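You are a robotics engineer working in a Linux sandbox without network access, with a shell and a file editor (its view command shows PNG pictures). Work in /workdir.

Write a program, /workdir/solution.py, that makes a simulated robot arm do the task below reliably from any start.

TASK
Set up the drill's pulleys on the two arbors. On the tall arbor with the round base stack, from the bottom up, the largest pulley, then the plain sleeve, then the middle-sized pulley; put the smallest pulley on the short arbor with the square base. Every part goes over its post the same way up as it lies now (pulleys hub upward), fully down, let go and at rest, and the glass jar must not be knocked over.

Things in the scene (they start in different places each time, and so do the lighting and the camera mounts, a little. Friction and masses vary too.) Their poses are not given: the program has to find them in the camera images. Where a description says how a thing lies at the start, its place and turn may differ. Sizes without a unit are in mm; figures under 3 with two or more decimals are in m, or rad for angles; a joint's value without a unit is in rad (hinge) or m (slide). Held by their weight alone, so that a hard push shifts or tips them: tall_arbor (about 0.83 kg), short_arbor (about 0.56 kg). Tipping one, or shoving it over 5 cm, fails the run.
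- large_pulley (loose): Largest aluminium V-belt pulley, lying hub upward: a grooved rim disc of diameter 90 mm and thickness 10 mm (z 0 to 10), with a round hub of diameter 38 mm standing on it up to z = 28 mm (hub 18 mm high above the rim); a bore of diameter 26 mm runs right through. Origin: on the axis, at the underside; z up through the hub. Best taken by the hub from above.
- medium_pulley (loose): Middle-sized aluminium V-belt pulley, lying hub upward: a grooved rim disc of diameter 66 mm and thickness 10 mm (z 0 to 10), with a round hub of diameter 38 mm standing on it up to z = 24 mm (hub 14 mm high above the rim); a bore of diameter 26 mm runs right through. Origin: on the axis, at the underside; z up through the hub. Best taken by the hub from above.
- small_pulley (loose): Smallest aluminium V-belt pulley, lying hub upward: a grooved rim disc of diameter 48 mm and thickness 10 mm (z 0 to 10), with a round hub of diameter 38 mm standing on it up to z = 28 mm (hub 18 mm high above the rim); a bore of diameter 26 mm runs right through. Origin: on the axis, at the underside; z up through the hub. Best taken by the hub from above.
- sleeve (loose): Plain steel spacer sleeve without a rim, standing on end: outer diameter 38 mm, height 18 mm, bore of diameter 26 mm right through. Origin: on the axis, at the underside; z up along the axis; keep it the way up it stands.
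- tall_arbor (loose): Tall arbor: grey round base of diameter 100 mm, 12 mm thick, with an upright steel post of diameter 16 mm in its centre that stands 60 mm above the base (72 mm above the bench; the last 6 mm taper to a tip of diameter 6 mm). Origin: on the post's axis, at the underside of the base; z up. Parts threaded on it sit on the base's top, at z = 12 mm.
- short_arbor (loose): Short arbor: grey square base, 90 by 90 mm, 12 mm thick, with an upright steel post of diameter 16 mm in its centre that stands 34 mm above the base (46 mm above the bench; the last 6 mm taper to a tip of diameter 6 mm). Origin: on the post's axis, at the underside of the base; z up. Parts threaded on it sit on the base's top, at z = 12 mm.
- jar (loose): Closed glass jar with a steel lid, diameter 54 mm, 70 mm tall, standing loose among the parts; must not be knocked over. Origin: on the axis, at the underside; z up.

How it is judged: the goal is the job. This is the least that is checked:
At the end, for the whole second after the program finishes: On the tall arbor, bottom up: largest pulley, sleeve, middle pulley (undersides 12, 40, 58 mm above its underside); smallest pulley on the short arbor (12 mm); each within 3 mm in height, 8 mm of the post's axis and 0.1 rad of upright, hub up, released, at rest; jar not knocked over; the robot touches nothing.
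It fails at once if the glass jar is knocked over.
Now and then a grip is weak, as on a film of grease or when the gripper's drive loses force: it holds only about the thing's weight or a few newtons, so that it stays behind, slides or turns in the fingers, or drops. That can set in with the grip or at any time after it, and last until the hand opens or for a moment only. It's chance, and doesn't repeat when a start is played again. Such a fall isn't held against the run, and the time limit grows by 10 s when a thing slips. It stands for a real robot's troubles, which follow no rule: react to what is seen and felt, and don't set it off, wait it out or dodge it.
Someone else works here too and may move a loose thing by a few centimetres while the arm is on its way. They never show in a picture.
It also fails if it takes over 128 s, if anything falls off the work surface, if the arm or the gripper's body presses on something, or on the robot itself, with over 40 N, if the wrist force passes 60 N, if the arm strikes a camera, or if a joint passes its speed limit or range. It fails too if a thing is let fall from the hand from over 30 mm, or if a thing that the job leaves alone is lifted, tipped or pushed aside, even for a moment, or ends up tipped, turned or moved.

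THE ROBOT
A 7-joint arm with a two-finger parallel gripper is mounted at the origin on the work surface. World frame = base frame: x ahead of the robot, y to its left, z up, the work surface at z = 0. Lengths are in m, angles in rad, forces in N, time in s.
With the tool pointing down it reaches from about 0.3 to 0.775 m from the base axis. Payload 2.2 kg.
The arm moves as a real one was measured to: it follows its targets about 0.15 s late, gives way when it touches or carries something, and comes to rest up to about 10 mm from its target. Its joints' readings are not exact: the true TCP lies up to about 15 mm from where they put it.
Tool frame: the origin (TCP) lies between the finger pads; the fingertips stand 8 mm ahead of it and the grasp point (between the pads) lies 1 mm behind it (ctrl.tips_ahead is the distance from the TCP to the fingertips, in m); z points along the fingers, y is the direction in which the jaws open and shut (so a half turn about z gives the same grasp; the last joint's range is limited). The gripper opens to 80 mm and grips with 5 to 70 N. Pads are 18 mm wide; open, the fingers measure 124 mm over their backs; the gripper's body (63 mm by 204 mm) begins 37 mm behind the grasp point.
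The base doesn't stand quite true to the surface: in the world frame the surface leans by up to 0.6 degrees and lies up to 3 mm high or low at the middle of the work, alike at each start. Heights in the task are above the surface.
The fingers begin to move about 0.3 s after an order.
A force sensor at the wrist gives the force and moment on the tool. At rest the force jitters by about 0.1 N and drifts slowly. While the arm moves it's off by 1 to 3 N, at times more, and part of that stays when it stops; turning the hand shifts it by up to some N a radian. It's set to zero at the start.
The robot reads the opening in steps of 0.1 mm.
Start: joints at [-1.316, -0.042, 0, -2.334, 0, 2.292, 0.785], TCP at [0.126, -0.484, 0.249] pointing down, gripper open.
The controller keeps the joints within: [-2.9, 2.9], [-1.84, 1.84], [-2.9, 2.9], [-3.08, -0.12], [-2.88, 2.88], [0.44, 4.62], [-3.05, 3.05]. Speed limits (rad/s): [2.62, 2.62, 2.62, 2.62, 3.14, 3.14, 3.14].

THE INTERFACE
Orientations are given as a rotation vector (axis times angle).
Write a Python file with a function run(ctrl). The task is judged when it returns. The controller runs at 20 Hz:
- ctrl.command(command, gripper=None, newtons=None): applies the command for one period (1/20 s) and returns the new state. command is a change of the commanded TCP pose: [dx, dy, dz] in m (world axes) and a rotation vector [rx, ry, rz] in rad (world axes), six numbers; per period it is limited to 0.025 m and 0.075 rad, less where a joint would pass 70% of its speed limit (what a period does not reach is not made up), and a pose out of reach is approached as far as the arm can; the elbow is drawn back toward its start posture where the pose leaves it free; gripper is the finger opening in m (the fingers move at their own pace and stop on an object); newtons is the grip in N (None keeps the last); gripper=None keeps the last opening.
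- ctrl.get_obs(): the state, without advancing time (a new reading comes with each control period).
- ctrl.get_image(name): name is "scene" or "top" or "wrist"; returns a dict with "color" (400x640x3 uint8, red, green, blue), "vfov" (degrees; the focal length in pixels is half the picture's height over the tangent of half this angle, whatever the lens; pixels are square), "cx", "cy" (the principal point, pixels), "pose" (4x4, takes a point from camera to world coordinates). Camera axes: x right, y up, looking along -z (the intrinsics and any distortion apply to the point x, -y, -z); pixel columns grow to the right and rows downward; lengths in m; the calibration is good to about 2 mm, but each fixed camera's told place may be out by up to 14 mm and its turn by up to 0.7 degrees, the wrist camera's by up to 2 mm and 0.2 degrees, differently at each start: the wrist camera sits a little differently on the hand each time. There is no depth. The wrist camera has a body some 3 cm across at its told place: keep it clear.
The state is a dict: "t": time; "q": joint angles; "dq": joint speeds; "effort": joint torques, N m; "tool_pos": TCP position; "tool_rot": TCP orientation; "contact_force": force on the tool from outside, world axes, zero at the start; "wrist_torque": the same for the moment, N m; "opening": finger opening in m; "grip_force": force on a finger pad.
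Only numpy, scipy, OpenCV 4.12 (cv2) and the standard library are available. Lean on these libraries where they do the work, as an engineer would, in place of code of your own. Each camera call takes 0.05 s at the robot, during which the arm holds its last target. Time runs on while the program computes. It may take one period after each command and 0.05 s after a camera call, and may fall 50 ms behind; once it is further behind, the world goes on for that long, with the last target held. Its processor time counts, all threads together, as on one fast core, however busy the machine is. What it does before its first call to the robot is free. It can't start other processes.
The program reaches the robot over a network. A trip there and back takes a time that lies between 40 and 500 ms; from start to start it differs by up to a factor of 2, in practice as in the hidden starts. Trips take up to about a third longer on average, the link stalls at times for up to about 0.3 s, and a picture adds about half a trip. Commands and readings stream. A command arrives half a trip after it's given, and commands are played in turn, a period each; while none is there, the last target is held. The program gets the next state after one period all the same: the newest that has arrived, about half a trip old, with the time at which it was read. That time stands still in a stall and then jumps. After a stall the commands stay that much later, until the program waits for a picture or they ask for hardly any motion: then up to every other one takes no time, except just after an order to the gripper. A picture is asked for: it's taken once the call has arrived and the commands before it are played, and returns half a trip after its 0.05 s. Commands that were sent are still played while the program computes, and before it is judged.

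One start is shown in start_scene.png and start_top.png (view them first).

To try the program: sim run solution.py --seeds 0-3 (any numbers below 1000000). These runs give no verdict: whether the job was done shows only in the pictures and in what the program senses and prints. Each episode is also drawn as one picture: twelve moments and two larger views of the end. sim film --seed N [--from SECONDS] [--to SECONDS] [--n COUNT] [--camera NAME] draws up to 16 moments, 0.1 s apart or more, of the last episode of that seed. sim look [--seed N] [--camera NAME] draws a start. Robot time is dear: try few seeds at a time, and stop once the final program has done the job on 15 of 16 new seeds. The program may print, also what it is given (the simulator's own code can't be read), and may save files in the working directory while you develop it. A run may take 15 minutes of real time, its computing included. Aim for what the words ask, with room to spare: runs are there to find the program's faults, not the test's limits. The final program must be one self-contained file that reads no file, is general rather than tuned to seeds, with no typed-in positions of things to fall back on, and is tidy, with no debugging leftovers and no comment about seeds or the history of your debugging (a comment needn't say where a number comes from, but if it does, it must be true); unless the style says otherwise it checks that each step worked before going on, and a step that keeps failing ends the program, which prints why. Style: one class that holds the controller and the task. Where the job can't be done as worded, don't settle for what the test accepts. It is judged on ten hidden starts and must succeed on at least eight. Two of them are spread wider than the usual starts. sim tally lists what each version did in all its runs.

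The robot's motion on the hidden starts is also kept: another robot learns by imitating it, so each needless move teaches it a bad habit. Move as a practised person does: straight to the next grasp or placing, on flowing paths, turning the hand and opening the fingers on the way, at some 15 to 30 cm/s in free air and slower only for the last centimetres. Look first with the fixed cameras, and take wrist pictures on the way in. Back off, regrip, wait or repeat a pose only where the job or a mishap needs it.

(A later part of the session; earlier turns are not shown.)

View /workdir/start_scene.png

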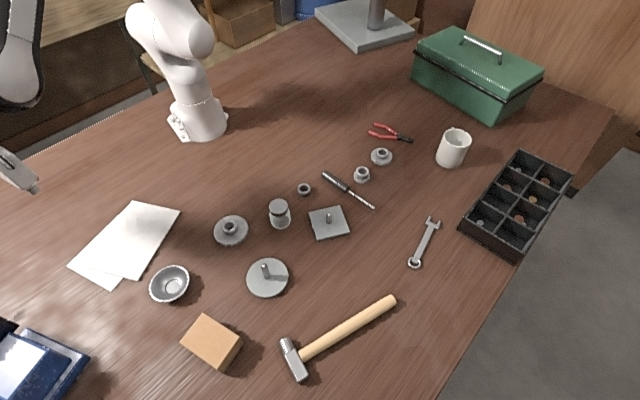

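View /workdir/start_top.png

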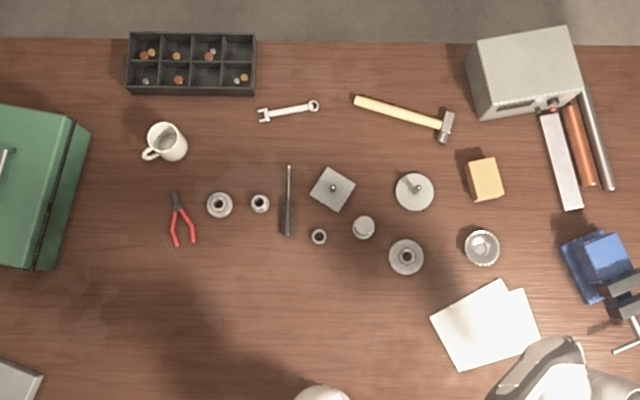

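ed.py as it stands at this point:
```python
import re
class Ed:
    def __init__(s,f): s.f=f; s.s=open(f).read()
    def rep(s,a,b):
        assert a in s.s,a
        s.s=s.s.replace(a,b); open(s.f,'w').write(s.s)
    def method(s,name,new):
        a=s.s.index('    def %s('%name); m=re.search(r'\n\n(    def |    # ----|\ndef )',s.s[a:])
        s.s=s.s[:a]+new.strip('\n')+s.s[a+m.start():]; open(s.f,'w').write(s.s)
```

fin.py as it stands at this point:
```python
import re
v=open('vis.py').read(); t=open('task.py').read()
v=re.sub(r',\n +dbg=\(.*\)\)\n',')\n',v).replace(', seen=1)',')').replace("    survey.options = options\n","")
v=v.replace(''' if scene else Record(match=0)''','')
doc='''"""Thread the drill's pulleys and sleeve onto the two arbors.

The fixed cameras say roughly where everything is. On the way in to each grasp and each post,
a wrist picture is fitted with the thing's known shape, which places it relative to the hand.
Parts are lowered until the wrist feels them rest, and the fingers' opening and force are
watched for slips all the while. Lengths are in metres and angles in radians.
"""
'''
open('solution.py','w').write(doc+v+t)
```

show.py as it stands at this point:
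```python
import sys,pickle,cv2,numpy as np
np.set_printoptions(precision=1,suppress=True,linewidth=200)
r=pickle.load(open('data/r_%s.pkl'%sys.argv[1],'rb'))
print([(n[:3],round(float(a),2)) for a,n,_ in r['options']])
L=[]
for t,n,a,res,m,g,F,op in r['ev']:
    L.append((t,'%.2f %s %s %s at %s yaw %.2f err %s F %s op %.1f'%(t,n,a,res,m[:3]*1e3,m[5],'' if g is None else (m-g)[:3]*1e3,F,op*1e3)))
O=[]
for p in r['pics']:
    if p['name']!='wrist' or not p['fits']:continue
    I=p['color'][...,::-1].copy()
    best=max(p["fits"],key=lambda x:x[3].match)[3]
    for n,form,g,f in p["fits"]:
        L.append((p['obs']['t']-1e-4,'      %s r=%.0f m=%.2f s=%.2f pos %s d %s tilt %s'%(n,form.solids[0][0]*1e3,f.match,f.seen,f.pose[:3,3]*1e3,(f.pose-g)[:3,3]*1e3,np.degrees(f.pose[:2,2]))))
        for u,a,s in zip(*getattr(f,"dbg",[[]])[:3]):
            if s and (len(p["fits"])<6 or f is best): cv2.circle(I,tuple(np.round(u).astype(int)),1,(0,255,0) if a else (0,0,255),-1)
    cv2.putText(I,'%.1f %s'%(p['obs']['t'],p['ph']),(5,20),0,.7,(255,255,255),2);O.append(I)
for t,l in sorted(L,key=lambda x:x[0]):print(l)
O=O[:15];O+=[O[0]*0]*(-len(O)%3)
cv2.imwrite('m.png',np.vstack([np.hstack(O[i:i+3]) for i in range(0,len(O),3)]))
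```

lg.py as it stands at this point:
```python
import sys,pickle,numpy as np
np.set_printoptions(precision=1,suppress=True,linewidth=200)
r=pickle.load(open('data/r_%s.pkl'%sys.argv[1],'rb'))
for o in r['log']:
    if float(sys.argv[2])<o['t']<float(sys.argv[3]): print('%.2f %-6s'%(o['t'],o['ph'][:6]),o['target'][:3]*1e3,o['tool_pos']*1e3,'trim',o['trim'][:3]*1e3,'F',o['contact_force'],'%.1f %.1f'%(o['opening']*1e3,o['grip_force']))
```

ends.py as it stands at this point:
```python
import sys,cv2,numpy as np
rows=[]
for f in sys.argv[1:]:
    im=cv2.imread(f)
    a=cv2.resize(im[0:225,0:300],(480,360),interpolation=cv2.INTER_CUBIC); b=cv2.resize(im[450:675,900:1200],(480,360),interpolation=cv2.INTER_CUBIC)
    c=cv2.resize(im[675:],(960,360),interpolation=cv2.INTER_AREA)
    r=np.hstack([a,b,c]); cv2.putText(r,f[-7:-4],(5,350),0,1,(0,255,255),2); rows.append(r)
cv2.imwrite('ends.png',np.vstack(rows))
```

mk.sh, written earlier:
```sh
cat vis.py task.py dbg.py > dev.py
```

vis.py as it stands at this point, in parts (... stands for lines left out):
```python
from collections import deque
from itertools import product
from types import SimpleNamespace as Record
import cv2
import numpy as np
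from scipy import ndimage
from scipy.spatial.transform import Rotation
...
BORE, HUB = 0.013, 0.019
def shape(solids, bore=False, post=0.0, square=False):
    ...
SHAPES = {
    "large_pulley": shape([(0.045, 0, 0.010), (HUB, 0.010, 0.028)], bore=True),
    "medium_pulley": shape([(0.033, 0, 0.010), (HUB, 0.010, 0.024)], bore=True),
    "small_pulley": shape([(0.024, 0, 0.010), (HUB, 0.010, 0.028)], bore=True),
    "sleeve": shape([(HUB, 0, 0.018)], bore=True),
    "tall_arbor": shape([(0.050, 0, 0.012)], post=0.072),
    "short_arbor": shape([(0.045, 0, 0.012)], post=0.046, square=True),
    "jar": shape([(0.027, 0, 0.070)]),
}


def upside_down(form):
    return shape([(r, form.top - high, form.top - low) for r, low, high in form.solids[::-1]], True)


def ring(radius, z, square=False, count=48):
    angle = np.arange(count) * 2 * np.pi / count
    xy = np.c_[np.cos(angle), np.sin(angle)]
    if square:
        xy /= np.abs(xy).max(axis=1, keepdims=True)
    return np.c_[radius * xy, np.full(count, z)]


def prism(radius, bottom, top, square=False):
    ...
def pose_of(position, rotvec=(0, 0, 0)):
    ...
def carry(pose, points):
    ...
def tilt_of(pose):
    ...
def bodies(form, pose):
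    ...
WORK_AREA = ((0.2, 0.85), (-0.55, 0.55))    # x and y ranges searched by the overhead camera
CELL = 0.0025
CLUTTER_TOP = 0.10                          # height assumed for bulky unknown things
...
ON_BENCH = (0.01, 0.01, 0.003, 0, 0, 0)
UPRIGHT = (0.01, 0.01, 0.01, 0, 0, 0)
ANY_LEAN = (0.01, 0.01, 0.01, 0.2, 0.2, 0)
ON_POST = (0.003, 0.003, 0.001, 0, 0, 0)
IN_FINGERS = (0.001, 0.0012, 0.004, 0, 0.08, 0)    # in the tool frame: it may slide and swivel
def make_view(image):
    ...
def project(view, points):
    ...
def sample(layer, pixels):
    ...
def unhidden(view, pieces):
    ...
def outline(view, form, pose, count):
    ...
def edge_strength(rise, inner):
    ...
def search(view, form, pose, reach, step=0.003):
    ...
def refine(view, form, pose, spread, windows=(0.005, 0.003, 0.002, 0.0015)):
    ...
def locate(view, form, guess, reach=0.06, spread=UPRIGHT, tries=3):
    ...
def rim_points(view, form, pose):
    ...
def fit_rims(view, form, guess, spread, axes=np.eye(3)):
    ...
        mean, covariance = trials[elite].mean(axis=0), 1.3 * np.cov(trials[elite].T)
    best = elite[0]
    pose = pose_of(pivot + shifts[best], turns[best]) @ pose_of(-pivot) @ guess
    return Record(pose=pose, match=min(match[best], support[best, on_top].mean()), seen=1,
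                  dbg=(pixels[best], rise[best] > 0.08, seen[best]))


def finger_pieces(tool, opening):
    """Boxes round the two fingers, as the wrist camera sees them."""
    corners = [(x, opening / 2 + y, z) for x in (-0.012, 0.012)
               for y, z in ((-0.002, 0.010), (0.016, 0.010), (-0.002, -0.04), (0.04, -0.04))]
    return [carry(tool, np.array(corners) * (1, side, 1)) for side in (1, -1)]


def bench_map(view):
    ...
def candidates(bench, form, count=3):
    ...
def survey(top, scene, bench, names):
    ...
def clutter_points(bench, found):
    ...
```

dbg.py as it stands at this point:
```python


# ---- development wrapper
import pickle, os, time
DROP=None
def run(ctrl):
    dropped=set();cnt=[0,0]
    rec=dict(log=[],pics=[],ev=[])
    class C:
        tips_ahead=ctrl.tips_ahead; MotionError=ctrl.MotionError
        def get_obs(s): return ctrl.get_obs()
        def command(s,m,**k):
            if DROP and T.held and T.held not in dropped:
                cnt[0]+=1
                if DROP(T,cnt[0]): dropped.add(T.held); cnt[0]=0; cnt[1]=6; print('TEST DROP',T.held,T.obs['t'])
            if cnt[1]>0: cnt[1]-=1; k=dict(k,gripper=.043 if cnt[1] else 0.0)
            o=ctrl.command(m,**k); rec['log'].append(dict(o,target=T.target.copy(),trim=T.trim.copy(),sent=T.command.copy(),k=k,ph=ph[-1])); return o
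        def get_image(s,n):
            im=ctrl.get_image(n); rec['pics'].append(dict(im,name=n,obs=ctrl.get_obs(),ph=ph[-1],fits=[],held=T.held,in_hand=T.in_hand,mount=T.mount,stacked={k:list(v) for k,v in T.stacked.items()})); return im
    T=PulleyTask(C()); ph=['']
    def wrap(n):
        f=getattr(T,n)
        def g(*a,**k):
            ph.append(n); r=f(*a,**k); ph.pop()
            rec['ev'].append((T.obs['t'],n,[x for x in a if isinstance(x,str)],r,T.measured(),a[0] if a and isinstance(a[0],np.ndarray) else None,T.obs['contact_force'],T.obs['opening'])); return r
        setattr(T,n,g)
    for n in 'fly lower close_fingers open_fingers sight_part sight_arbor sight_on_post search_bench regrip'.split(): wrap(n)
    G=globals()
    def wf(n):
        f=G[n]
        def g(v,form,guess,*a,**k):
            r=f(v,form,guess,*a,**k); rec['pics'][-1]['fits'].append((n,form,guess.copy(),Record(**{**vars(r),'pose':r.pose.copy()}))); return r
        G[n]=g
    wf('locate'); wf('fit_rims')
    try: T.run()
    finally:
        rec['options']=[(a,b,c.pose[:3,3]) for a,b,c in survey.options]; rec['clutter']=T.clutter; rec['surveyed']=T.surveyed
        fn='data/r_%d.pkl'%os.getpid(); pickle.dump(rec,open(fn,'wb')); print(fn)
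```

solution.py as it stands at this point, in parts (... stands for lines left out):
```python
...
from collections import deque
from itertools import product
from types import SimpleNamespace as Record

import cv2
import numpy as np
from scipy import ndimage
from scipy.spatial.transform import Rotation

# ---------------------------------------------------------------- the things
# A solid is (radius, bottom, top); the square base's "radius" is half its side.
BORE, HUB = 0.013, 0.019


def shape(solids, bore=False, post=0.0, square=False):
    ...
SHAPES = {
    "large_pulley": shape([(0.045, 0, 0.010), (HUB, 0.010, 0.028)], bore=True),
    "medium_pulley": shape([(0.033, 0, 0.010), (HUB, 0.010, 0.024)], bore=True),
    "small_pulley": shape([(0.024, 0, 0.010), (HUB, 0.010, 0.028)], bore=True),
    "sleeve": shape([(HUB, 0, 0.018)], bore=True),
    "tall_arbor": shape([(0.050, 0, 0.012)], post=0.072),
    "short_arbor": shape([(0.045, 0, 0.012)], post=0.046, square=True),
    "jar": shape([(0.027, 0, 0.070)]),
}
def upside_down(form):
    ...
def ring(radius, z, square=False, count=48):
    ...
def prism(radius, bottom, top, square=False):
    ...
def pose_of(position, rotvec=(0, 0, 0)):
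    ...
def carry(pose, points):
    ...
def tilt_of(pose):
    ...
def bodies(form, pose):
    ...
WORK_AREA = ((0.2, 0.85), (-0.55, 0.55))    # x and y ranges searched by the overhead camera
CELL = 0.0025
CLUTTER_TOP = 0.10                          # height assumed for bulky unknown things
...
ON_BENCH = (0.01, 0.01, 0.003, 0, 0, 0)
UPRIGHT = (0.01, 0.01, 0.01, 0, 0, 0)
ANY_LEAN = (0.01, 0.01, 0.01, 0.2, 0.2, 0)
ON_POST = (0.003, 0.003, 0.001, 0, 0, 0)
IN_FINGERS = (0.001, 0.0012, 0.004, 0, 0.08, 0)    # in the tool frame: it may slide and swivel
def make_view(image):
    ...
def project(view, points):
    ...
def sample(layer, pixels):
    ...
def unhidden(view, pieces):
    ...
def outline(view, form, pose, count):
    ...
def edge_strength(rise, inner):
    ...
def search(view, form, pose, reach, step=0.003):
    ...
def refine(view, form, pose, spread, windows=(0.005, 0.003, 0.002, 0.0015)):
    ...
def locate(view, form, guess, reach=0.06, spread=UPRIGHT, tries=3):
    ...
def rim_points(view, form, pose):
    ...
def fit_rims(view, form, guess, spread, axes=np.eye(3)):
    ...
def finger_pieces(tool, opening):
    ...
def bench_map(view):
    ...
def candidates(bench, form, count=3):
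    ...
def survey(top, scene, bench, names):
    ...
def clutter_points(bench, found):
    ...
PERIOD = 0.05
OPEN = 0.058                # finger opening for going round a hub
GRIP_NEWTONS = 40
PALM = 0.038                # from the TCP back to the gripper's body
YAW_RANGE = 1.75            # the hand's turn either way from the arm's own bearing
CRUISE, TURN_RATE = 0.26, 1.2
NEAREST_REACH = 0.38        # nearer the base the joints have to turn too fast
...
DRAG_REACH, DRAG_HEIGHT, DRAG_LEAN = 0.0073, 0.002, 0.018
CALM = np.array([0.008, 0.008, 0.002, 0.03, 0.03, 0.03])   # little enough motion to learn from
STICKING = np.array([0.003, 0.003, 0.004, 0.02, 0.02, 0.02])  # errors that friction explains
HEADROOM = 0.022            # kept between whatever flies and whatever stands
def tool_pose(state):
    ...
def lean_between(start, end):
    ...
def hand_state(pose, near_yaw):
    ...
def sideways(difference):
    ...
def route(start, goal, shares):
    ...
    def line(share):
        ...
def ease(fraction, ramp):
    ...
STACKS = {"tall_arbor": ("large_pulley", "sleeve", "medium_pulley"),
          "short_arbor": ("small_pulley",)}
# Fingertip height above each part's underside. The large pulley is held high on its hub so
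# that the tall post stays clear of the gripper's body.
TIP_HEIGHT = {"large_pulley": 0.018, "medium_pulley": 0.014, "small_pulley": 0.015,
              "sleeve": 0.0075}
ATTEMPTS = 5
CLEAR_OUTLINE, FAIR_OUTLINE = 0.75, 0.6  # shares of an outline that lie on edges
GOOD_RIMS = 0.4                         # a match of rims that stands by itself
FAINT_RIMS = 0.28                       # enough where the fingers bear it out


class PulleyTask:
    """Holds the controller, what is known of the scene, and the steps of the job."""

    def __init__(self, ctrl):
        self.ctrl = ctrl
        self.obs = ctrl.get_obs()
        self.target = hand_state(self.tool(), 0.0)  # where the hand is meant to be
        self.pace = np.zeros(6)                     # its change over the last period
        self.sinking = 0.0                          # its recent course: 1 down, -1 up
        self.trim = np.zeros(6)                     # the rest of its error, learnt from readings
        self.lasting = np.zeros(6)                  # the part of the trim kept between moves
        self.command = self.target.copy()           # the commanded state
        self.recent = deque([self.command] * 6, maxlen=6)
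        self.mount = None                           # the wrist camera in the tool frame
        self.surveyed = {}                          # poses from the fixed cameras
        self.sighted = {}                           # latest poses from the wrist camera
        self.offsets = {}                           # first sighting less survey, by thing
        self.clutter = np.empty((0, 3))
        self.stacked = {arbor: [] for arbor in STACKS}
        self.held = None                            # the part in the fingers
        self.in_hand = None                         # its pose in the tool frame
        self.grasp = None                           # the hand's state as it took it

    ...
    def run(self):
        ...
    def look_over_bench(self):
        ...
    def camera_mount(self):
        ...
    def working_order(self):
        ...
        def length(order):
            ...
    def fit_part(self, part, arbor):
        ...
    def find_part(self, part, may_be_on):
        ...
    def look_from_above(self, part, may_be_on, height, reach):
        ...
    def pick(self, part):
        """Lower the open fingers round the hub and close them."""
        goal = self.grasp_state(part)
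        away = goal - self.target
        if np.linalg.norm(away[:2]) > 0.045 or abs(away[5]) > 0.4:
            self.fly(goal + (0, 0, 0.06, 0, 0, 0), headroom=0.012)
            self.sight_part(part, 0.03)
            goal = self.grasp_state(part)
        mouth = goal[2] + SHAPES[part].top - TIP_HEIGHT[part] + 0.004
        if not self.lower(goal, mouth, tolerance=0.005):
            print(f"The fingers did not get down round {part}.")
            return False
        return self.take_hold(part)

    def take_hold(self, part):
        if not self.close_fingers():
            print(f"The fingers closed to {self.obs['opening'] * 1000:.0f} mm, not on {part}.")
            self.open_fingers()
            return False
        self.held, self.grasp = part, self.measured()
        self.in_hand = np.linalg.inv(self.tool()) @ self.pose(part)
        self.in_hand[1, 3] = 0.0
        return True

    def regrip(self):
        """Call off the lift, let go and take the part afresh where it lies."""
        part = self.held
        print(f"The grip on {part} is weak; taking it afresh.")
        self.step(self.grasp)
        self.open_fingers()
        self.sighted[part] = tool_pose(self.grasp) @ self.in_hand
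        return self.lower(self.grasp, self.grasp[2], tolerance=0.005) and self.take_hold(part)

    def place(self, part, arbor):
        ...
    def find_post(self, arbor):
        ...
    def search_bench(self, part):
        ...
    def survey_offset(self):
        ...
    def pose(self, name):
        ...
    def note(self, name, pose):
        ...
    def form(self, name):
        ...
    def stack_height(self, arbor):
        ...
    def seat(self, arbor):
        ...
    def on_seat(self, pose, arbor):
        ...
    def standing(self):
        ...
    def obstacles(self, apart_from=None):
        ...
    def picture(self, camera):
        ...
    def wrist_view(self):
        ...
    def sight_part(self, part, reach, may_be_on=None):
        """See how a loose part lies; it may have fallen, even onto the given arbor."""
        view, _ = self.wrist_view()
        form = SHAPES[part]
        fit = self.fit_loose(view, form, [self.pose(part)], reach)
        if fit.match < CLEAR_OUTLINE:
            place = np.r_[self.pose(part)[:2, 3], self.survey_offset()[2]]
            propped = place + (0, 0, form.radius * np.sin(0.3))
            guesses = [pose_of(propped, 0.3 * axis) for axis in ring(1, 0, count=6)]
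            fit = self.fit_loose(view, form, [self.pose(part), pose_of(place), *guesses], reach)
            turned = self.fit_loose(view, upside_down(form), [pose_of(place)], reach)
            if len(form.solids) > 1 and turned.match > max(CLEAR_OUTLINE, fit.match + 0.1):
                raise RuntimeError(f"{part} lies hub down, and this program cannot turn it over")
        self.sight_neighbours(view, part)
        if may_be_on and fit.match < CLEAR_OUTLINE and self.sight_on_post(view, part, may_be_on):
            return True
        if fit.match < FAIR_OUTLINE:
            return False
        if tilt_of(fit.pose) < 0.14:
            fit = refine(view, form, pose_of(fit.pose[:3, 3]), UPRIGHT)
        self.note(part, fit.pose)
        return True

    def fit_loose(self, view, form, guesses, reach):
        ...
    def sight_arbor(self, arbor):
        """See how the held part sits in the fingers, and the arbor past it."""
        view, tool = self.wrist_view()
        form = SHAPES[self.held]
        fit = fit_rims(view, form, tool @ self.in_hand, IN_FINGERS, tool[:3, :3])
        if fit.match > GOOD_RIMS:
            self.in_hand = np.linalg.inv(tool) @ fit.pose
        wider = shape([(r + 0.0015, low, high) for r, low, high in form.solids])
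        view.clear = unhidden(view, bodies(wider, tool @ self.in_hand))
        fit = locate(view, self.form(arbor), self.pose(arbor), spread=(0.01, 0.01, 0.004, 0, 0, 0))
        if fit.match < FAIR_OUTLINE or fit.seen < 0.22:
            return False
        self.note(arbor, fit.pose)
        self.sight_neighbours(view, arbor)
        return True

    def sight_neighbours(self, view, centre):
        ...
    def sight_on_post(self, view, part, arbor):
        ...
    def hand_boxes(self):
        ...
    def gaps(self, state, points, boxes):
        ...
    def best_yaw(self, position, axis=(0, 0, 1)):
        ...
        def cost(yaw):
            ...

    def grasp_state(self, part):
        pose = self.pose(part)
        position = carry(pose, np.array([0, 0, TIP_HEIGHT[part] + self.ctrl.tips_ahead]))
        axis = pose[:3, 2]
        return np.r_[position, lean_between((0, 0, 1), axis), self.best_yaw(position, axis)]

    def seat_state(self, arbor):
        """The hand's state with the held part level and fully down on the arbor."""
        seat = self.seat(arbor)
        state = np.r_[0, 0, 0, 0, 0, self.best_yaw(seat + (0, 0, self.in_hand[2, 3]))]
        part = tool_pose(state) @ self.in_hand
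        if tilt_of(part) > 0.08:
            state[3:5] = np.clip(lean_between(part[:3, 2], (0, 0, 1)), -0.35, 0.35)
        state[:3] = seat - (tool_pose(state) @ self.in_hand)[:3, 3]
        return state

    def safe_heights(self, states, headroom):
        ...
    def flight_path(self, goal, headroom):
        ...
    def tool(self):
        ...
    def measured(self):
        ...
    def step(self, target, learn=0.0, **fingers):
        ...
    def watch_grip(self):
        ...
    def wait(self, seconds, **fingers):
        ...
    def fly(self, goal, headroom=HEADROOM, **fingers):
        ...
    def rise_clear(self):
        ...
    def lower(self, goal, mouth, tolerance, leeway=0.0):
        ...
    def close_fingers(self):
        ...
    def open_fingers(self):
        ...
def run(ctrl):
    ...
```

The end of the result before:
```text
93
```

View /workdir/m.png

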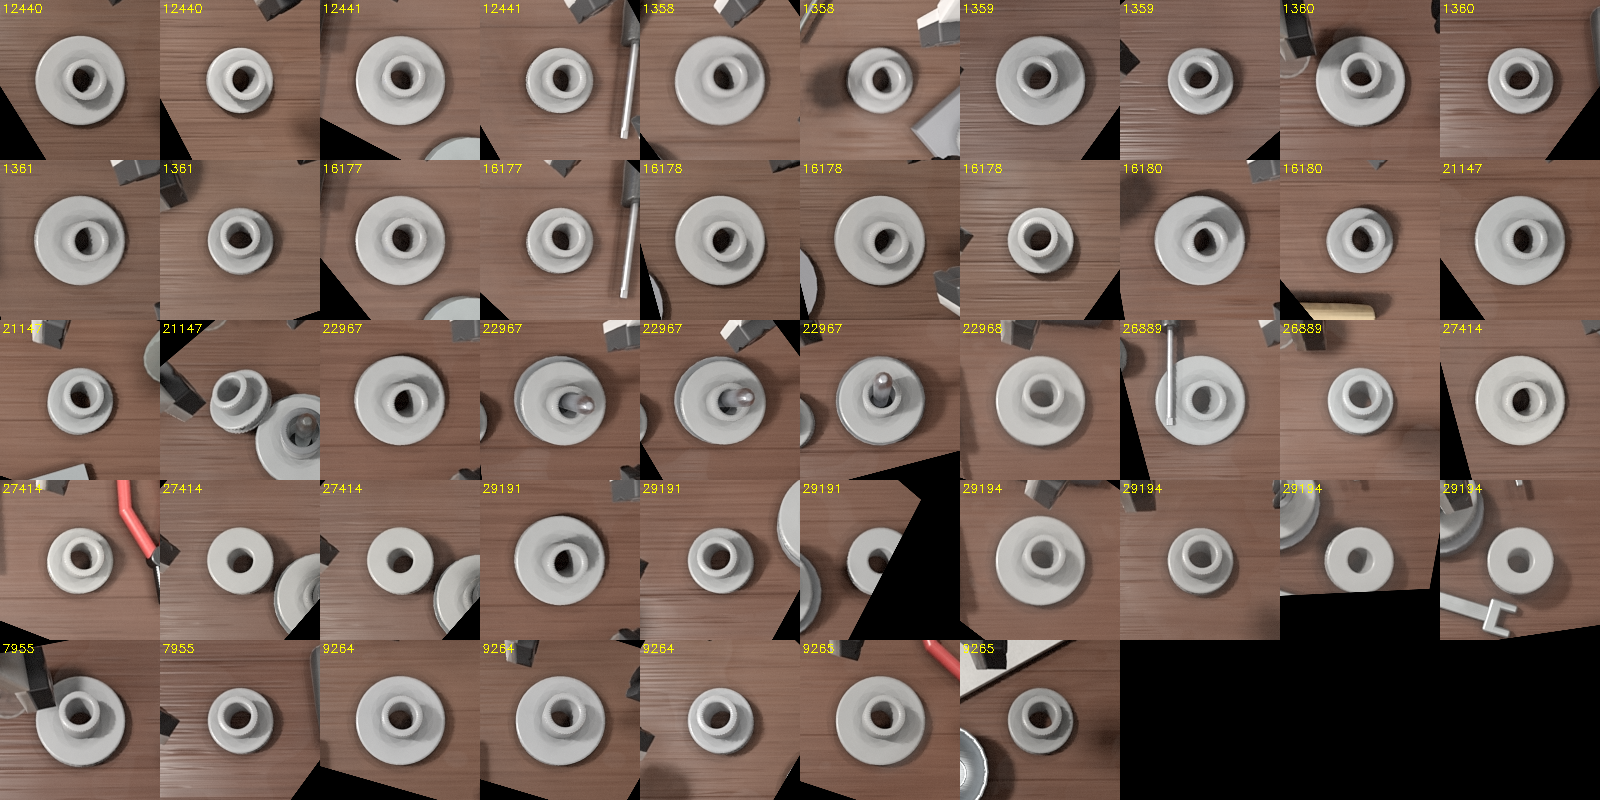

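```bash
cd /workdir && cp vis.py vis_a.py && cp task.py task_a.py && python3 - <<'E'
from ed import Ed
v=Ed('vis.py')
v.rep('''def ring(radius, z,''','''def widened(form, margin):
    return shape([(r + margin, low, high) for r, low, high in form.solids])


def ring(radius, z,''')
v.rep('''def finger_pieces(''','''def surroundings(view, form, pose):
    """The (x, y) points of what lies round a part: those of anything that reaches in over its
    rim, known by sharp lines that run on across the rim's smooth face, and all the others."""
    radius, _, level = form.solids[0]
    ticks = np.arange(-0.11, 0.11, 0.001)
    local = np.stack(np.meshgrid(ticks, ticks, [level], indexing="ij"), -1)[:, :, 0]
    places = carry(pose, local)
    pixels, pieces = project(view, places), bodies(widened(form, 0.003), pose)
    around, off_hub = (cv2.erode(sample(unhidden(view, hiding), pixels), np.ones((3, 3))) > 0
                       for hiding in (pieces, pieces[-1:]))
    face = off_hub & (np.linalg.norm(local[..., :2], axis=2) < radius - 0.004)
    if face.sum() < 200:
        return np.empty((0, 2)), np.empty((0, 2))
    warmth, light = cv2.split(sample(view.layers, pixels))
    wood, metal = np.median(warmth[around]), np.median(warmth[face])
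    other = around & (np.abs(warmth - wood) > 0.6 * (wood - metal))
    other = ndimage.binary_opening(other, np.ones((3, 3)))
    lines = face & (ndimage.gaussian_gradient_magnitude(light, 0.8) > 0.05 * np.median(light[face]))
    patches = ndimage.label(ndimage.binary_dilation(other | lines, iterations=6))[0]
    over = (other | lines) & np.isin(patches, [
        patch for patch in np.unique(patches[other]) if np.sum(patches[lines] == patch) > 15])
    return places[over][::3, :2], places[other & ~over][::3, :2]


def finger_pieces(''')
E
python3 fin.py; cat > ov2.py <<'E'
import pickle,time
from solution import *
T=[]
for f,p,form,pose in pickle.load(open('cases.pkl','rb')):
    v=make_view(p); tool=v.pose@np.linalg.inv(p['mount']); v.clear=unhidden(v,finger_pieces(tool,p['obs']['opening']))
    if tilt_of(pose)<.14: pose=refine(v,form,pose_of(pose[:3,3]),UPRIGHT).pose
    t0=time.time(); a,b=surroundings(v,form,pose); dt=time.time()-t0
    if len(a): print(f,form.radius,len(a),len(b),dt)
    if form.radius<.03: continue
    t=np.arange(-.08,.08,.001)
    pl=np.stack(np.meshgrid(t,t,[0.01],indexing='ij'),-1)[:,:,0]+pose[:3,3]
    I=cv2.remap(p['color'][...,::-1],project(v,pl).astype(np.float32),None,cv2.INTER_LINEAR)
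    for P,c in((a,(0,0,255)),(b,(0,255,0))):
        for q in ((P-pose[:2,3])*1e3+80).astype(int):
            if q.min()>=0 and q.max()<160: I[q[0],q[1]]=c
    cv2.putText(I,f,(2,12),0,.4,(0,255,255)); T.append(I)
T+=[T[0]*0]*(-len(T)%10)
cv2.imwrite('m.png',np.vstack([np.hstack(T[i:i+10]) for i in range(0,len(T),10)]))
E
python3 ov2.py
```

View /workdir/m.png

```text
26889 0.045 484 104 0.007421970367431641
```

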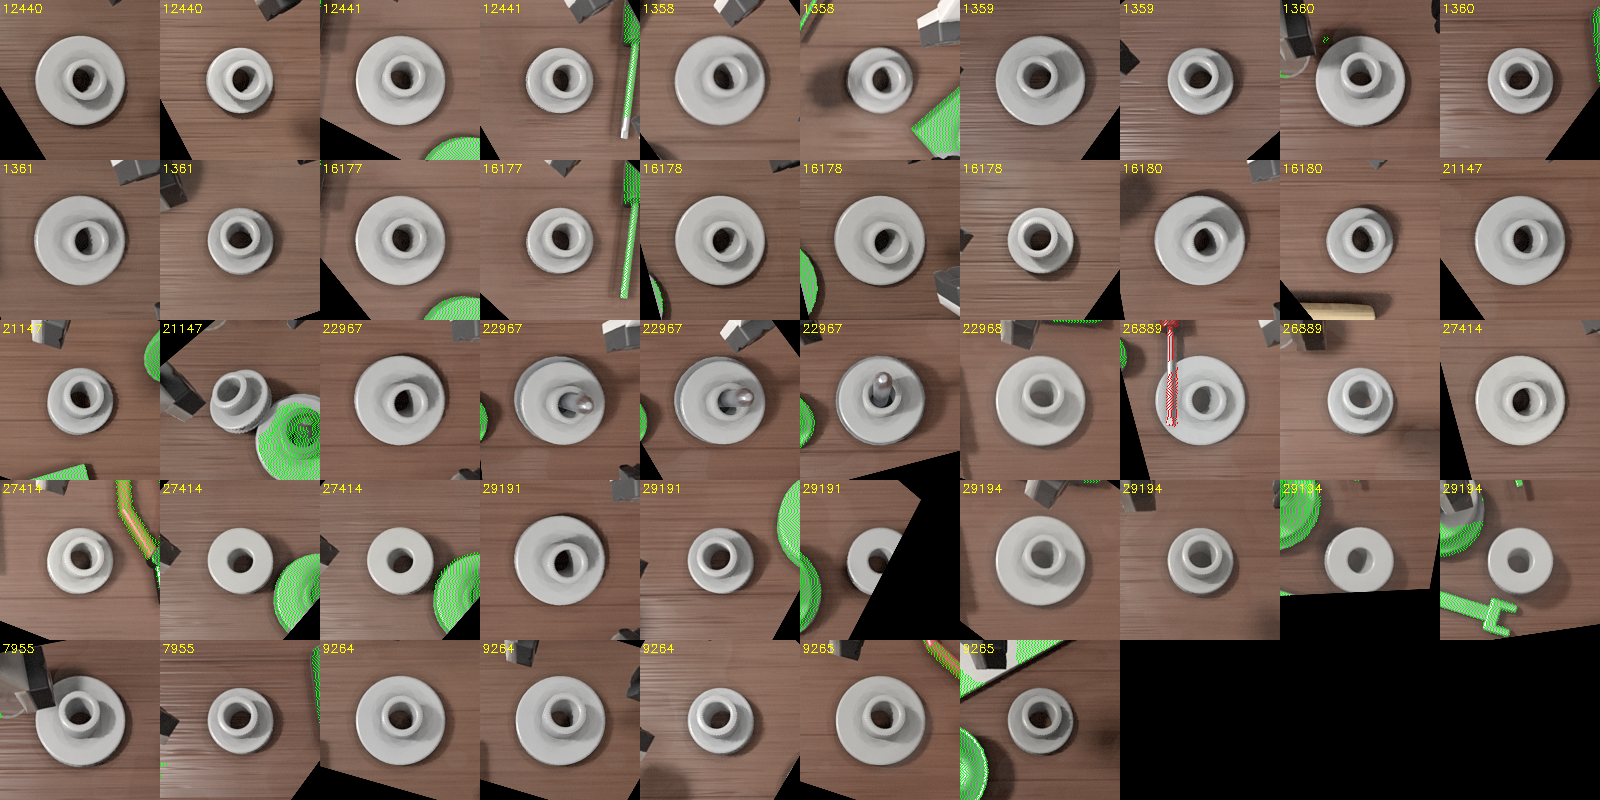

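```bash
cd /workdir && python3 - <<'E'
from ed import Ed
v=Ed('vis.py')
v.rep('''ndimage.label(ndimage.binary_dilation(other | lines, iterations=6))[0]''','''ndimage.label(ndimage.distance_transform_edt(~(other | lines)) < 8)[0]''')
v.rep('''from scipy.spatial.transform''','''from scipy.spatial import KDTree
from scipy.spatial.transform''')
e=Ed('task.py')
e.rep('''        wider = shape([(r + 0.0015, low, high) for r, low, high in form.solids])
        view.clear = unhidden(view, bodies(wider, tool @ self.in_hand))
''','''        view.clear = unhidden(view, bodies(widened(form, 0.0015), tool @ self.in_hand))
''')
e.rep('''        self.stacked = {arbor''','''        self.hemmed_by = None                       # points round a part that lies under something
        self.stacked = {arbor''')
e.rep('''        view, _ = self.wrist_view()
        form = SHAPES[part]
''','''        view, _ = self.wrist_view()
        form, self.hemmed_by = SHAPES[part], None
''')
e.rep('''        if tilt_of(fit.pose) < 0.14:
            fit = refine(view, form, pose_of(fit.pose[:3, 3]), UPRIGHT)
        self.note(part, fit.pose)
        return True
''','''        if tilt_of(fit.pose) > 0.14:
            self.note(part, fit.pose)
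            return True
        self.note(part, refine(view, form, pose_of(fit.pose[:3, 3]), UPRIGHT).pose)
        over, beside = surroundings(view, form, self.pose(part))
        if len(over):
            self.hemmed_by = np.vstack([over, beside])
            seen = np.c_[over - self.survey_offset()[:2], np.full(len(over), form.top)]
            self.clutter = np.vstack([self.clutter, seen])
        return True
''')
e.rep('''            return False
        return self.take_hold(part)
''','''            return False
        return self.take_hold(part) and (self.hemmed_by is None or self.draw_out(part))
''')
e.rep('''    def regrip(self):''','''    def draw_out(self, part):
        """Slide the held part along the bench from under whatever lifting it would disturb."""
        print(f"Something lies over the rim of {part}; sliding it out.")
        start, slide = self.target.copy(), self.way_out(part)
        periods = round((0.3 + np.linalg.norm(slide) / 0.08) / PERIOD)
        for share in np.r_[ease(np.arange(1, periods + 1) / periods, 0.5), 1, 1]:
            self.step(start + share * slide - (0, 0, 0.002 * min(1, 10 * share), 0, 0, 0))
            if not self.held or self.obs["grip_force"] < GRIP_NEWTONS / 2:
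                self.open_fingers()
                return False
        self.grasp = self.grasp + slide
        return True

    def regrip(self):''')
e.rep('''    def seat_state(self, arbor):''','''    def way_out(self, part):
        """The shortest slide that leaves room round both the held part and the hand."""
        things, boxes = self.obstacles(), self.hand_boxes()[:3]
        things = things[things[:, 3] == 1]
        passes_over = self.target[2] - boxes[:, 4:] > things[:, 2] + 0.005
        nearest = KDTree(np.vstack([self.hemmed_by, things[:, :2]]))
        for room in (0.007, 0.002):
            for length in np.arange(0.005, 0.06, 0.005):
                slides = np.c_[ring(length, 0), np.zeros((48, 3))]
                gaps = nearest.query(self.pose(part)[:2, 3] + slides[:, :2])[0] - SHAPES[part].radius
                for slide in slides[np.argsort(-gaps)[:np.sum(gaps > room)]]:
                    if np.all(passes_over | (self.gaps(self.target + slide, things, boxes) > room)):
                        return slide
        self.open_fingers()
        raise RuntimeError(f"{part} cannot be freed without disturbing what lies over it")

    def seat_state(self, arbor):''')
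e.rep('''                slides = np.c_[ring(length, 0), np.zeros((48, 3))]
                gaps = nearest.query(self.pose(part)[:2, 3] + slides[:, :2])[0] - SHAPES[part].radius
''','''                slides = np.pad(ring(length, 0), ((0, 0), (0, 3)))
                gaps = nearest.query(centre + slides[:, :2])[0] - SHAPES[part].radius
''')
e.rep('''        nearest = KDTree(np.vstack([self.hemmed_by, things[:, :2]]))
''','''        centre, nearest = self.pose(part)[:2, 3], KDTree(np.vstack([self.hemmed_by, things[:, :2]]))
''')
E
sed -i "s/search_bench regrip/search_bench regrip draw_out/" dbg.py
python3 fin.py; sh mk.sh; awk 'length>100{print FILENAME": "FNR}' solution.py; python3 ov2.py && sim run dev.py --seeds 108
```

```text
26889 0.045 484 104 0.007282257080078125
seed 108: ran (37.72 s, 0.64 s of it while the program computed)
  peaks (forces smoothed over 0.04 s; joint_speed as a share of its limit): {'wrist_N': 5.32, 'joint_speed': 0.3}; upsets: ['large_pulley was moved 27 mm at 3.6 s']
  printed:
    Something lies over the rim of large_pulley; sliding it out.
    All four parts are seated.
    data/r_28261.pkl
seed 108 drawn, picture: /workdir/pics/film_37_108.png
1 run
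```

```bash
cd /workdir && sim film --seed 108 --from 5.6 --to 8.6 --n 16 --camera wrist; python3 show.py 28261 | head -12; python3 lg.py 28261 6.2 8.2; python3 ends.py pics/film_37_108.png
```

View /workdir/pics/part_2_108.png

View /workdir/ends.png

```text
picture: /workdir/pics/part_2_108.png
[('lar', 0.94), ('lar', 0.46), ('med', 1.17), ('sma', 1.09), ('sma', 0.41), ('sle', 1.01), ('tal', 1.4), ('tal', 0.47), ('tal', 0.36), ('sho', 1.33), ('sho', 0.28), ('sho', -0.02), ('jar', 1.17), ('jar', 0.23)]
4.34 fly [] True at [607.8 121.6 131. ] yaw -1.31 err [-12.6  -5.3  24.1] F [ 1.5  0.4 -0.1] op 58.0
      locate r=45 m=0.91 s=1.00 pos [612.  109.3   5.7] d [ -8.4 -17.6   4.8] tilt [-1.1  0.2]
4.48 sight_part ['large_pulley'] True at [616.1 128.4 112.7] yaw -1.31 err  F [ 0.1  1.3 -0.4] op 58.0
5.63 lower [] True at [609.9 108.5  36.3] yaw -1.54 err [-2.  -0.7  4.6] F [ 1.1 -0.1 -0.4] op 58.0
6.33 close_fingers [] True at [612.4 109.7  32.9] yaw -1.56 err  F [-0.8 -0.2  1.7] op 37.5
7.13 draw_out ['large_pulley'] True at [610.4 138.3  33.3] yaw -1.53 err  F [-0.5  0.4  1.7] op 37.5
9.68 fly [] True at [ 419.5 -262.7  146.3] yaw -1.91 err [ 2.7  5.2 13.6] F [-1.2  0.1 -2. ] op 37.5
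      fit_rims r=45 m=0.37 s=1.00 pos [ 417.  -265.3  114.6] d [ 0.4  2.6 -2.1] tilt [1.2 0.4]
      locate r=50 m=1.00 s=0.25 pos [ 424.7 -255.9    2.8] d [ 8.1 12.3 -0.7] tilt [0. 0.]
      locate r=27 m=0.00 s=0.19 pos [ 551.5 -233.     1.4] d [ 21. -24.   0.] tilt [0. 0.]
9.82 sight_arbor ['tall_arbor'] True at [ 416.  -270.6  138.2] yaw -1.92 err  F [ 0.1 -2.  -1.7] op 37.5
6.22 close_ [611.9 109.3  31.7] [612.3 109.7  33. ] trim [-0.   1.6  0. ] F [-1.7 -0.   0.4] 39.0 0.7
6.28 close_ [611.9 109.3  31.7] [612.3 109.7  32.9] trim [-0.   1.6  0. ] F [-0.5 -0.1  1.5] 37.5 40.0
6.33 close_ [611.9 109.3  31.7] [612.4 109.7  32.9] trim [-0.   1.6  0. ] F [-0.8 -0.2  1.7] 37.5 40.0
6.38 draw_o [611.9 109.3  31.7] [612.5 109.7  32.9] trim [-0.   1.6  0. ] F [-0.7 -0.3  2. ] 37.5 40.0
6.43 draw_o [611.9 109.4  31.5] [612.5 109.8  32.9] trim [-0.   1.6  0. ] F [-0.7 -0.4  2.2] 37.5 40.0
6.48 draw_o [612.  110.2  31.1] [612.6 109.7  32.9] trim [-0.   1.5  0. ] F [-0.8 -0.4  2.3] 37.5 40.0
6.53 draw_o [612.2 111.6  30.1] [612.7 109.8  32.9] trim [-0.   1.5  0. ] F [-0.8 -0.7  2.7] 37.5 40.0
6.58 draw_o [612.5 113.9  29.7] [612.8 109.9  32.9] trim [-0.   1.4  0. ] F [-0.5 -1.1  3.1] 37.5 40.0
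6.63 draw_o [612.9 116.9  29.7] [612.8 110.1  32.9] trim [-0.   1.4  0. ] F [ 0.1 -1.3  3.1] 37.5 40.0
6.68 draw_o [613.4 120.4  29.7] [612.8 110.7  32.9] trim [-0.   1.3  0. ] F [ 0.5 -2.1  3.5] 37.5 40.0
6.73 draw_o [613.9 124.1  29.7] [612.6 112.2  32.9] trim [-0.   1.3  0. ] F [ 0.8 -1.9  2.9] 37.5 40.0
6.78 draw_o [614.4 127.9  29.7] [612.2 114.6  32.9] trim [-0.   1.2  0. ] F [ 0.7 -1.8  2.8] 37.5 40.0
6.83 draw_o [614.8 131.4  29.7] [611.7 118.   33. ] trim [-0.   1.2  0. ] F [ 1.1 -1.3  1.6] 37.5 40.0
6.88 draw_o [615.2 134.4  29.7] [611.  122.   33.1] trim [-0.   1.2  0. ] F [ 1.5 -0.7 -0. ] 37.5 40.0
6.93 draw_o [615.5 136.6  29.7] [610.3 126.4  33.1] trim [-0.   1.2  0. ] F [ 0.  -0.2  0.5] 37.5 40.0
6.98 draw_o [615.7 138.1  29.7] [609.9 130.5  33.1] trim [-0.   1.2  0. ] F [-0.1  0.2  0.4] 37.5 40.0
7.03 draw_o [615.8 138.9  29.7] [609.9 134.1  33.2] trim [-0.   1.1  0. ] F [-1.1 -0.5  0.3] 37.5 40.0
7.08 draw_o [615.8 139.   29.7] [610.1 136.7  33.2] trim [-0.   1.1  0. ] F [-0.1 -0.4  1.5] 37.5 40.0
7.13 draw_o [615.8 139.   29.7] [610.4 138.3  33.3] trim [-0.   1.1  0. ] F [-0.5  0.4  1.7] 37.5 40.0
7.18 fly    [615.8 139.   29.7] [610.7 138.9  33.3] trim [-0.   1.1  0. ] F [-0.7 -0.2  2.3] 37.5 40.0
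7.23 fly    [615.8 139.   30.1] [610.9 138.8  33.3] trim [-0.   1.1  0. ] F [-0.6  0.1  2. ] 37.5 40.0
7.28 fly    [615.8 139.   31.7] [610.9 138.7  33.3] trim [-0.  1.  0.] F [-0.2  0.3  2. ] 37.5 40.0
7.33 fly    [615.8 139.   35. ] [611.  138.6  33.3] trim [-0.   0.9  0. ] F [-0.1  0.5  2.2] 37.5 40.0
7.38 fly    [615.8 139.   40.1] [611.  138.6  33.3] trim [-0.   0.8  0. ] F [0.7 0.3 2.3] 37.5 40.0
7.43 fly    [615.8 139.   47.1] [610.8 138.4  33.3] trim [-0.   0.7  0. ] F [0.7 0.6 0.4] 37.5 40.0
7.48 fly    [615.8 139.   55.8] [610.7 138.2  33.6] trim [-0.   0.5  0. ] F [-0.1  0.  -2.6] 37.5 40.0
7.53 fly    [615.7 138.7  66.1] [610.6 137.9  34.7] trim [-0.   0.4  0. ] F [-0.1 -0.1 -3.2] 37.5 40.0
7.58 fly    [615.1 137.5  77.5] [611.3 137.8  38.1] trim [-0.   0.3  0. ] F [-1.3 -0.7 -3.6] 37.5 40.0
7.63 fly    [613.8 134.9  89.5] [612.5 137.7  44.2] trim [-0.   0.2  0. ] F [-0.9 -0.9 -4.5] 37.5 40.0
7.68 fly    [611.9 130.9 101.4] [614.2 137.4  53.3] trim [-0.   0.2  0. ] F [-0.5 -1.5 -3.4] 37.5 40.0
7.73 fly    [609.2 125.5 112.7] [615.9 136.7  65.1] trim [-0.   0.1  0. ] F [ 0.2 -0.1 -1.4] 37.5 40.0
7.78 fly    [605.9 118.8 123. ] [617.3 135.   78.6] trim [-0.   0.1  0. ] F [ 1.4 -1.2 -2.6] 37.5 40.0
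7.83 fly    [602.  110.8 132.2] [617.7 131.9  92.7] trim [-0.   0.1  0. ] F [ 3.  -1.3 -1.4] 37.5 40.0
7.88 fly    [597.6 101.7 139.9] [616.6 127.1 106.2] trim [-0.   0.1  0. ] F [ 1.8 -0.2 -0.1] 37.5 40.0
7.93 fly    [592.6  91.6 146. ] [614.  120.6 118.5] trim [-0.   0.1  0. ] F [1.6 0.3 0.2] 37.5 40.0
7.98 fly    [587.4  80.8 150.4] [610.3 112.4 128.9] trim [-0.   0.1  0. ] F [ 1.3 -0.7 -1.1] 37.5 40.0
8.03 fly    [581.9  69.6 153.2] [605.7 102.7 137.2] trim [-0.  0.  0.] F [ 0.2  1.8 -1.4] 37.5 40.0
8.08 fly    [576.3  58.2 154.5] [600.7  91.6 143.2] trim [-0.  0.  0.] F [-1.8  0.7 -2.5] 37.5 40.0
8.13 fly    [570.7  46.8 154.7] [595.2  79.6 147.2] trim [-0.  0.  0.] F [ 1.9  1.  -2.1] 37.5 40.0
8.18 fly    [565.1  35.3 154.8] [589.2  67.1 149.3] trim [-0.  0.  0.] F [ 1.5  1.9 -1.5] 37.5 40.0
```

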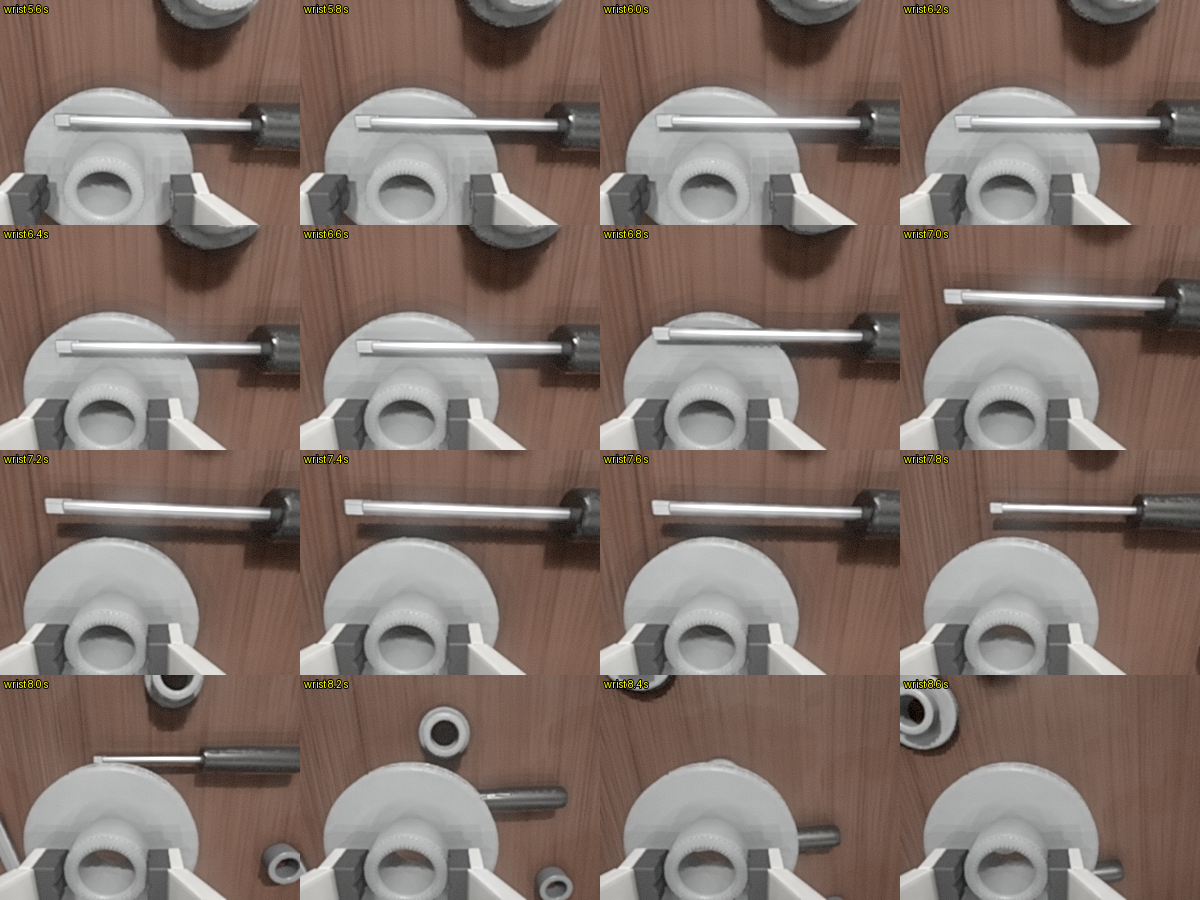

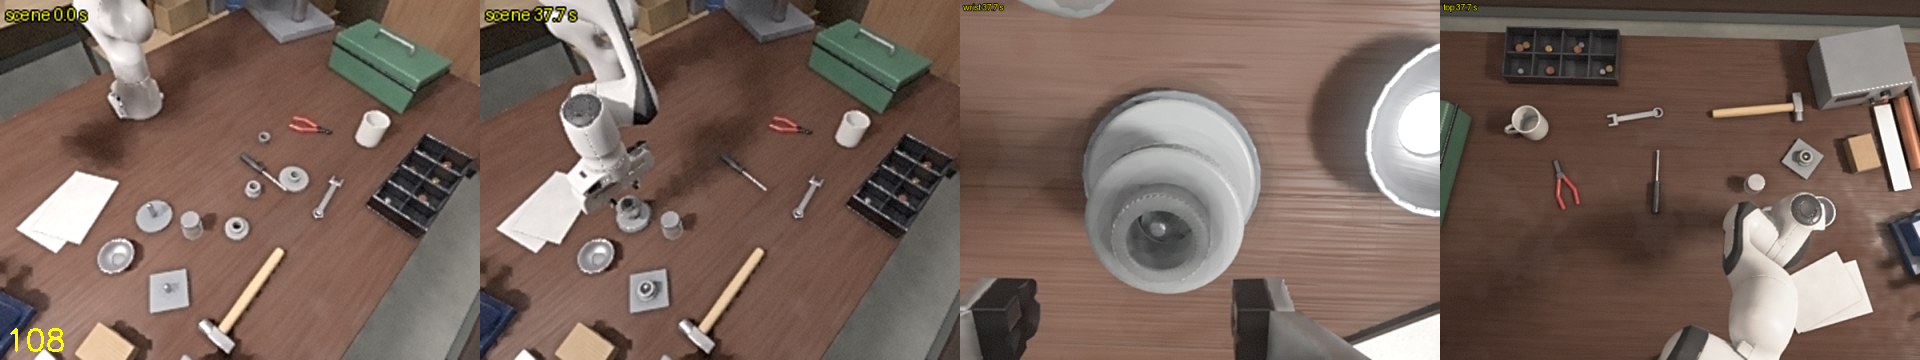

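```bash
cd /workdir && cat > aa.py <<'E'
import pickle,glob,numpy as np
R={}
for f in sorted(glob.glob('data/r_*.pkl')):
    r=pickle.load(open(f,'rb'))
    for p in r['pics']:
        if p.get('ph')=='sight_arbor':
            for n,fo,g,x in p['fits']:
                if n=='locate' and fo.post:
                    R.setdefault(p['held'],[]).append('%s m%.2f s%.2f d%.0f'%(f[7:-4],x.match,x.seen,1e3*np.linalg.norm((x.pose-g)[:2,3]))); break
for k,v in R.items(): print(k,' | '.join(v))
E
python3 aa.py; sim film --seed 107 --from 16 --to 21 --n 12 --camera wrist
```

```text
large_pulley 12440 m1.00 s0.52 d7 | 12441 m1.00 s0.42 d4 | 1358 m1.00 s0.48 d4 | 1359 m0.93 s0.45 d5 | 1360 m1.00 s0.58 d8 | 1361 m1.00 s0.46 d9 | 16177 m1.00 s0.45 d3 | 16178 m1.00 s0.47 d6 | 16180 m1.00 s0.50 d3 | 21147 m1.00 s0.31 d0 | 22967 m1.00 s0.46 d3 | 22968 m0.95 s0.42 d3 | 26889 m1.00 s0.31 d15 | 27414 m1.00 s0.47 d5 | 28261 m1.00 s0.25 d15 | 29191 m1.00 s0.46 d3 | 29194 m0.97 s0.41 d1 | 7955 m1.00 s0.46 d9 | 9264 m0.98 s0.43 d21 | 9264 m1.00 s0.49 d0 | 9265 m0.98 s0.50 d0
sleeve 12440 m0.94 s0.80 d1 | 12441 m0.91 s0.85 d0 | 1358 m0.94 s0.84 d2 | 1359 m0.79 s0.82 d0 | 1360 m0.78 s1.00 d0 | 1361 m0.95 s0.81 d1 | 16177 m0.98 s0.83 d1 | 16178 m0.82 s0.85 d4 | 16180 m0.96 s0.80 d0 | 21147 m1.00 s0.79 d0 | 22968 m0.72 s0.75 d2 | 26889 m1.00 s0.78 d1 | 27414 m0.99 s0.86 d2 | 28261 m1.00 s0.78 d1 | 29191 m0.78 s0.76 d2 | 29194 m0.76 s0.78 d3 | 7955 m0.69 s0.88 d1 | 9264 m0.91 s0.83 d2 | 9265 m0.91 s0.74 d1
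medium_pulley 12440 m0.88 s0.64 d1 | 12441 m0.97 s0.65 d0 | 1358 m0.85 s0.63 d1 | 1359 m0.87 s0.58 d0 | 1360 m0.87 s0.66 d1 | 1361 m0.98 s0.56 d3 | 16177 m0.94 s0.66 d1 | 16178 m0.98 s0.63 d0 | 16180 m1.00 s0.64 d1 | 21147 m0.87 s0.58 d1 | 21147 m0.89 s0.54 d1 | 26889 m0.81 s0.62 d2 | 27414 m1.00 s0.62 d1 | 28261 m0.83 s0.62 d2 | 29191 m0.80 s0.57 d2 | 29194 m0.92 s0.57 d0 | 7955 m0.87 s0.57 d0 | 9264 m1.00 s0.58 d1 | 9265 m0.90 s0.65 d1
small_pulley 12440 m0.99 s0.72 d3 | 12441 m1.00 s0.72 d7 | 1358 m1.00 s0.69 d1 | 1359 m0.97 s0.71 d8 | 1360 m1.00 s0.79 d16 | 1361 m1.00 s0.69 d3 | 16177 m1.00 s0.71 d0 | 16178 m0.99 s0.74 d5 | 16180 m0.98 s0.67 d7 | 21147 m0.97 s0.69 d9 | 22968 m1.00 s0.73 d4 | 26889 m1.00 s0.68 d4 | 27414 m0.93 s0.72 d2 | 28261 m1.00 s0.68 d4 | 29191 m1.00 s0.71 d1 | 29194 m1.00 s0.73 d4 | 7601 m0.99 s0.72 d7 | 7955 m0.99 s0.82 d16 | 9264 m0.98 s0.62 d4 | 9265 m1.00 s0.66 d7
picture: /workdir/pics/part_3_107.png
```

```bash
cd /workdir && python3 - <<'E'
from ed import Ed
e=Ed('task.py')
e.rep('''        if fit.match < FAIR_OUTLINE or fit.seen < 0.22:
''','''        shift = np.linalg.norm((fit.pose - self.pose(arbor))[:2, 3])
        unmoved = self.stacked[arbor] and shift < 0.004
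        if fit.match < (FAINT_OUTLINE if unmoved else FAIR_OUTLINE) or fit.seen < 0.22:
''')
e.rep('''GOOD_RIMS = 0.4 ''','''FAINT_OUTLINE = 0.4                     # enough for a stack seen again in the same place
GOOD_RIMS = 0.4 ''')
e.rep('''CLEAR_OUTLINE, FAIR_OUTLINE = 0.75, 0.6  # shares''','''CLEAR_OUTLINE, FAIR_OUTLINE = 0.75, 0.6 # shares''')
e.rep('''CLEAR_OUTLINE, FAIR_OUTLINE = 0.75, 0.6 # shares of an outline that lie on edges
''','''CLEAR_OUTLINE = 0.75                    # the share of an outline that lies on edges
FAIR_OUTLINE = 0.6
''')
E
python3 fin.py; sh mk.sh; awk 'length>100{print FILENAME": "FNR}' solution.py; md5sum solution.py; sim run solution.py --seeds 200-204
```

```text
dbb73f2e12d74a78709a8ddd1cce17e6  solution.py
seed 200: ran (34.08 s, 0.76 s of it while the program computed)
  peaks (forces smoothed over 0.04 s; joint_speed as a share of its limit): {'wrist_N': 7.31, 'joint_speed': 0.38}
  printed:
    All four parts are seated.
seed 201: ran (34.58 s, 0.45 s of it while the program computed)
  peaks (forces smoothed over 0.04 s; joint_speed as a share of its limit): {'wrist_N': 7.98, 'joint_speed': 0.39}
  printed:
    All four parts are seated.
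seed 202: ran (41.98 s, 0.96 s of it while the program computed)
  peaks (forces smoothed over 0.04 s; joint_speed as a share of its limit): {'wrist_N': 6.75, 'joint_speed': 0.35}
  printed:
    All four parts are seated.
seed 203: ran (39.53 s, 0.6 s of it while the program computed)
  peaks (forces smoothed over 0.04 s; joint_speed as a share of its limit): {'wrist_N': 6.3, 'joint_speed': 0.33}; upsets: ['large_pulley was moved 23 mm at 3.1 s']
  printed:
    The grip on sleeve is weak; taking it afresh.
    The grip on sleeve is weak; taking it afresh.
    All four parts are seated.
seed 204: ran (35.25 s, 0.76 s of it while the program computed)
  peaks (forces smoothed over 0.04 s; joint_speed as a share of its limit): {'wrist_N': 7.1, 'joint_speed': 0.31}
  printed:
    The grip on small_pulley is weak; taking it afresh.
    All four parts are seated.
seed 200 drawn, picture: /workdir/pics/film_42_200.png
seed 201 drawn, picture: /workdir/pics/film_42_201.png
seed 202 drawn, picture: /workdir/pics/film_42_202.png
seed 203 drawn, picture: /workdir/pics/film_42_203.png
seed 204 drawn, picture: /workdir/pics/film_42_204.png
5 run
```

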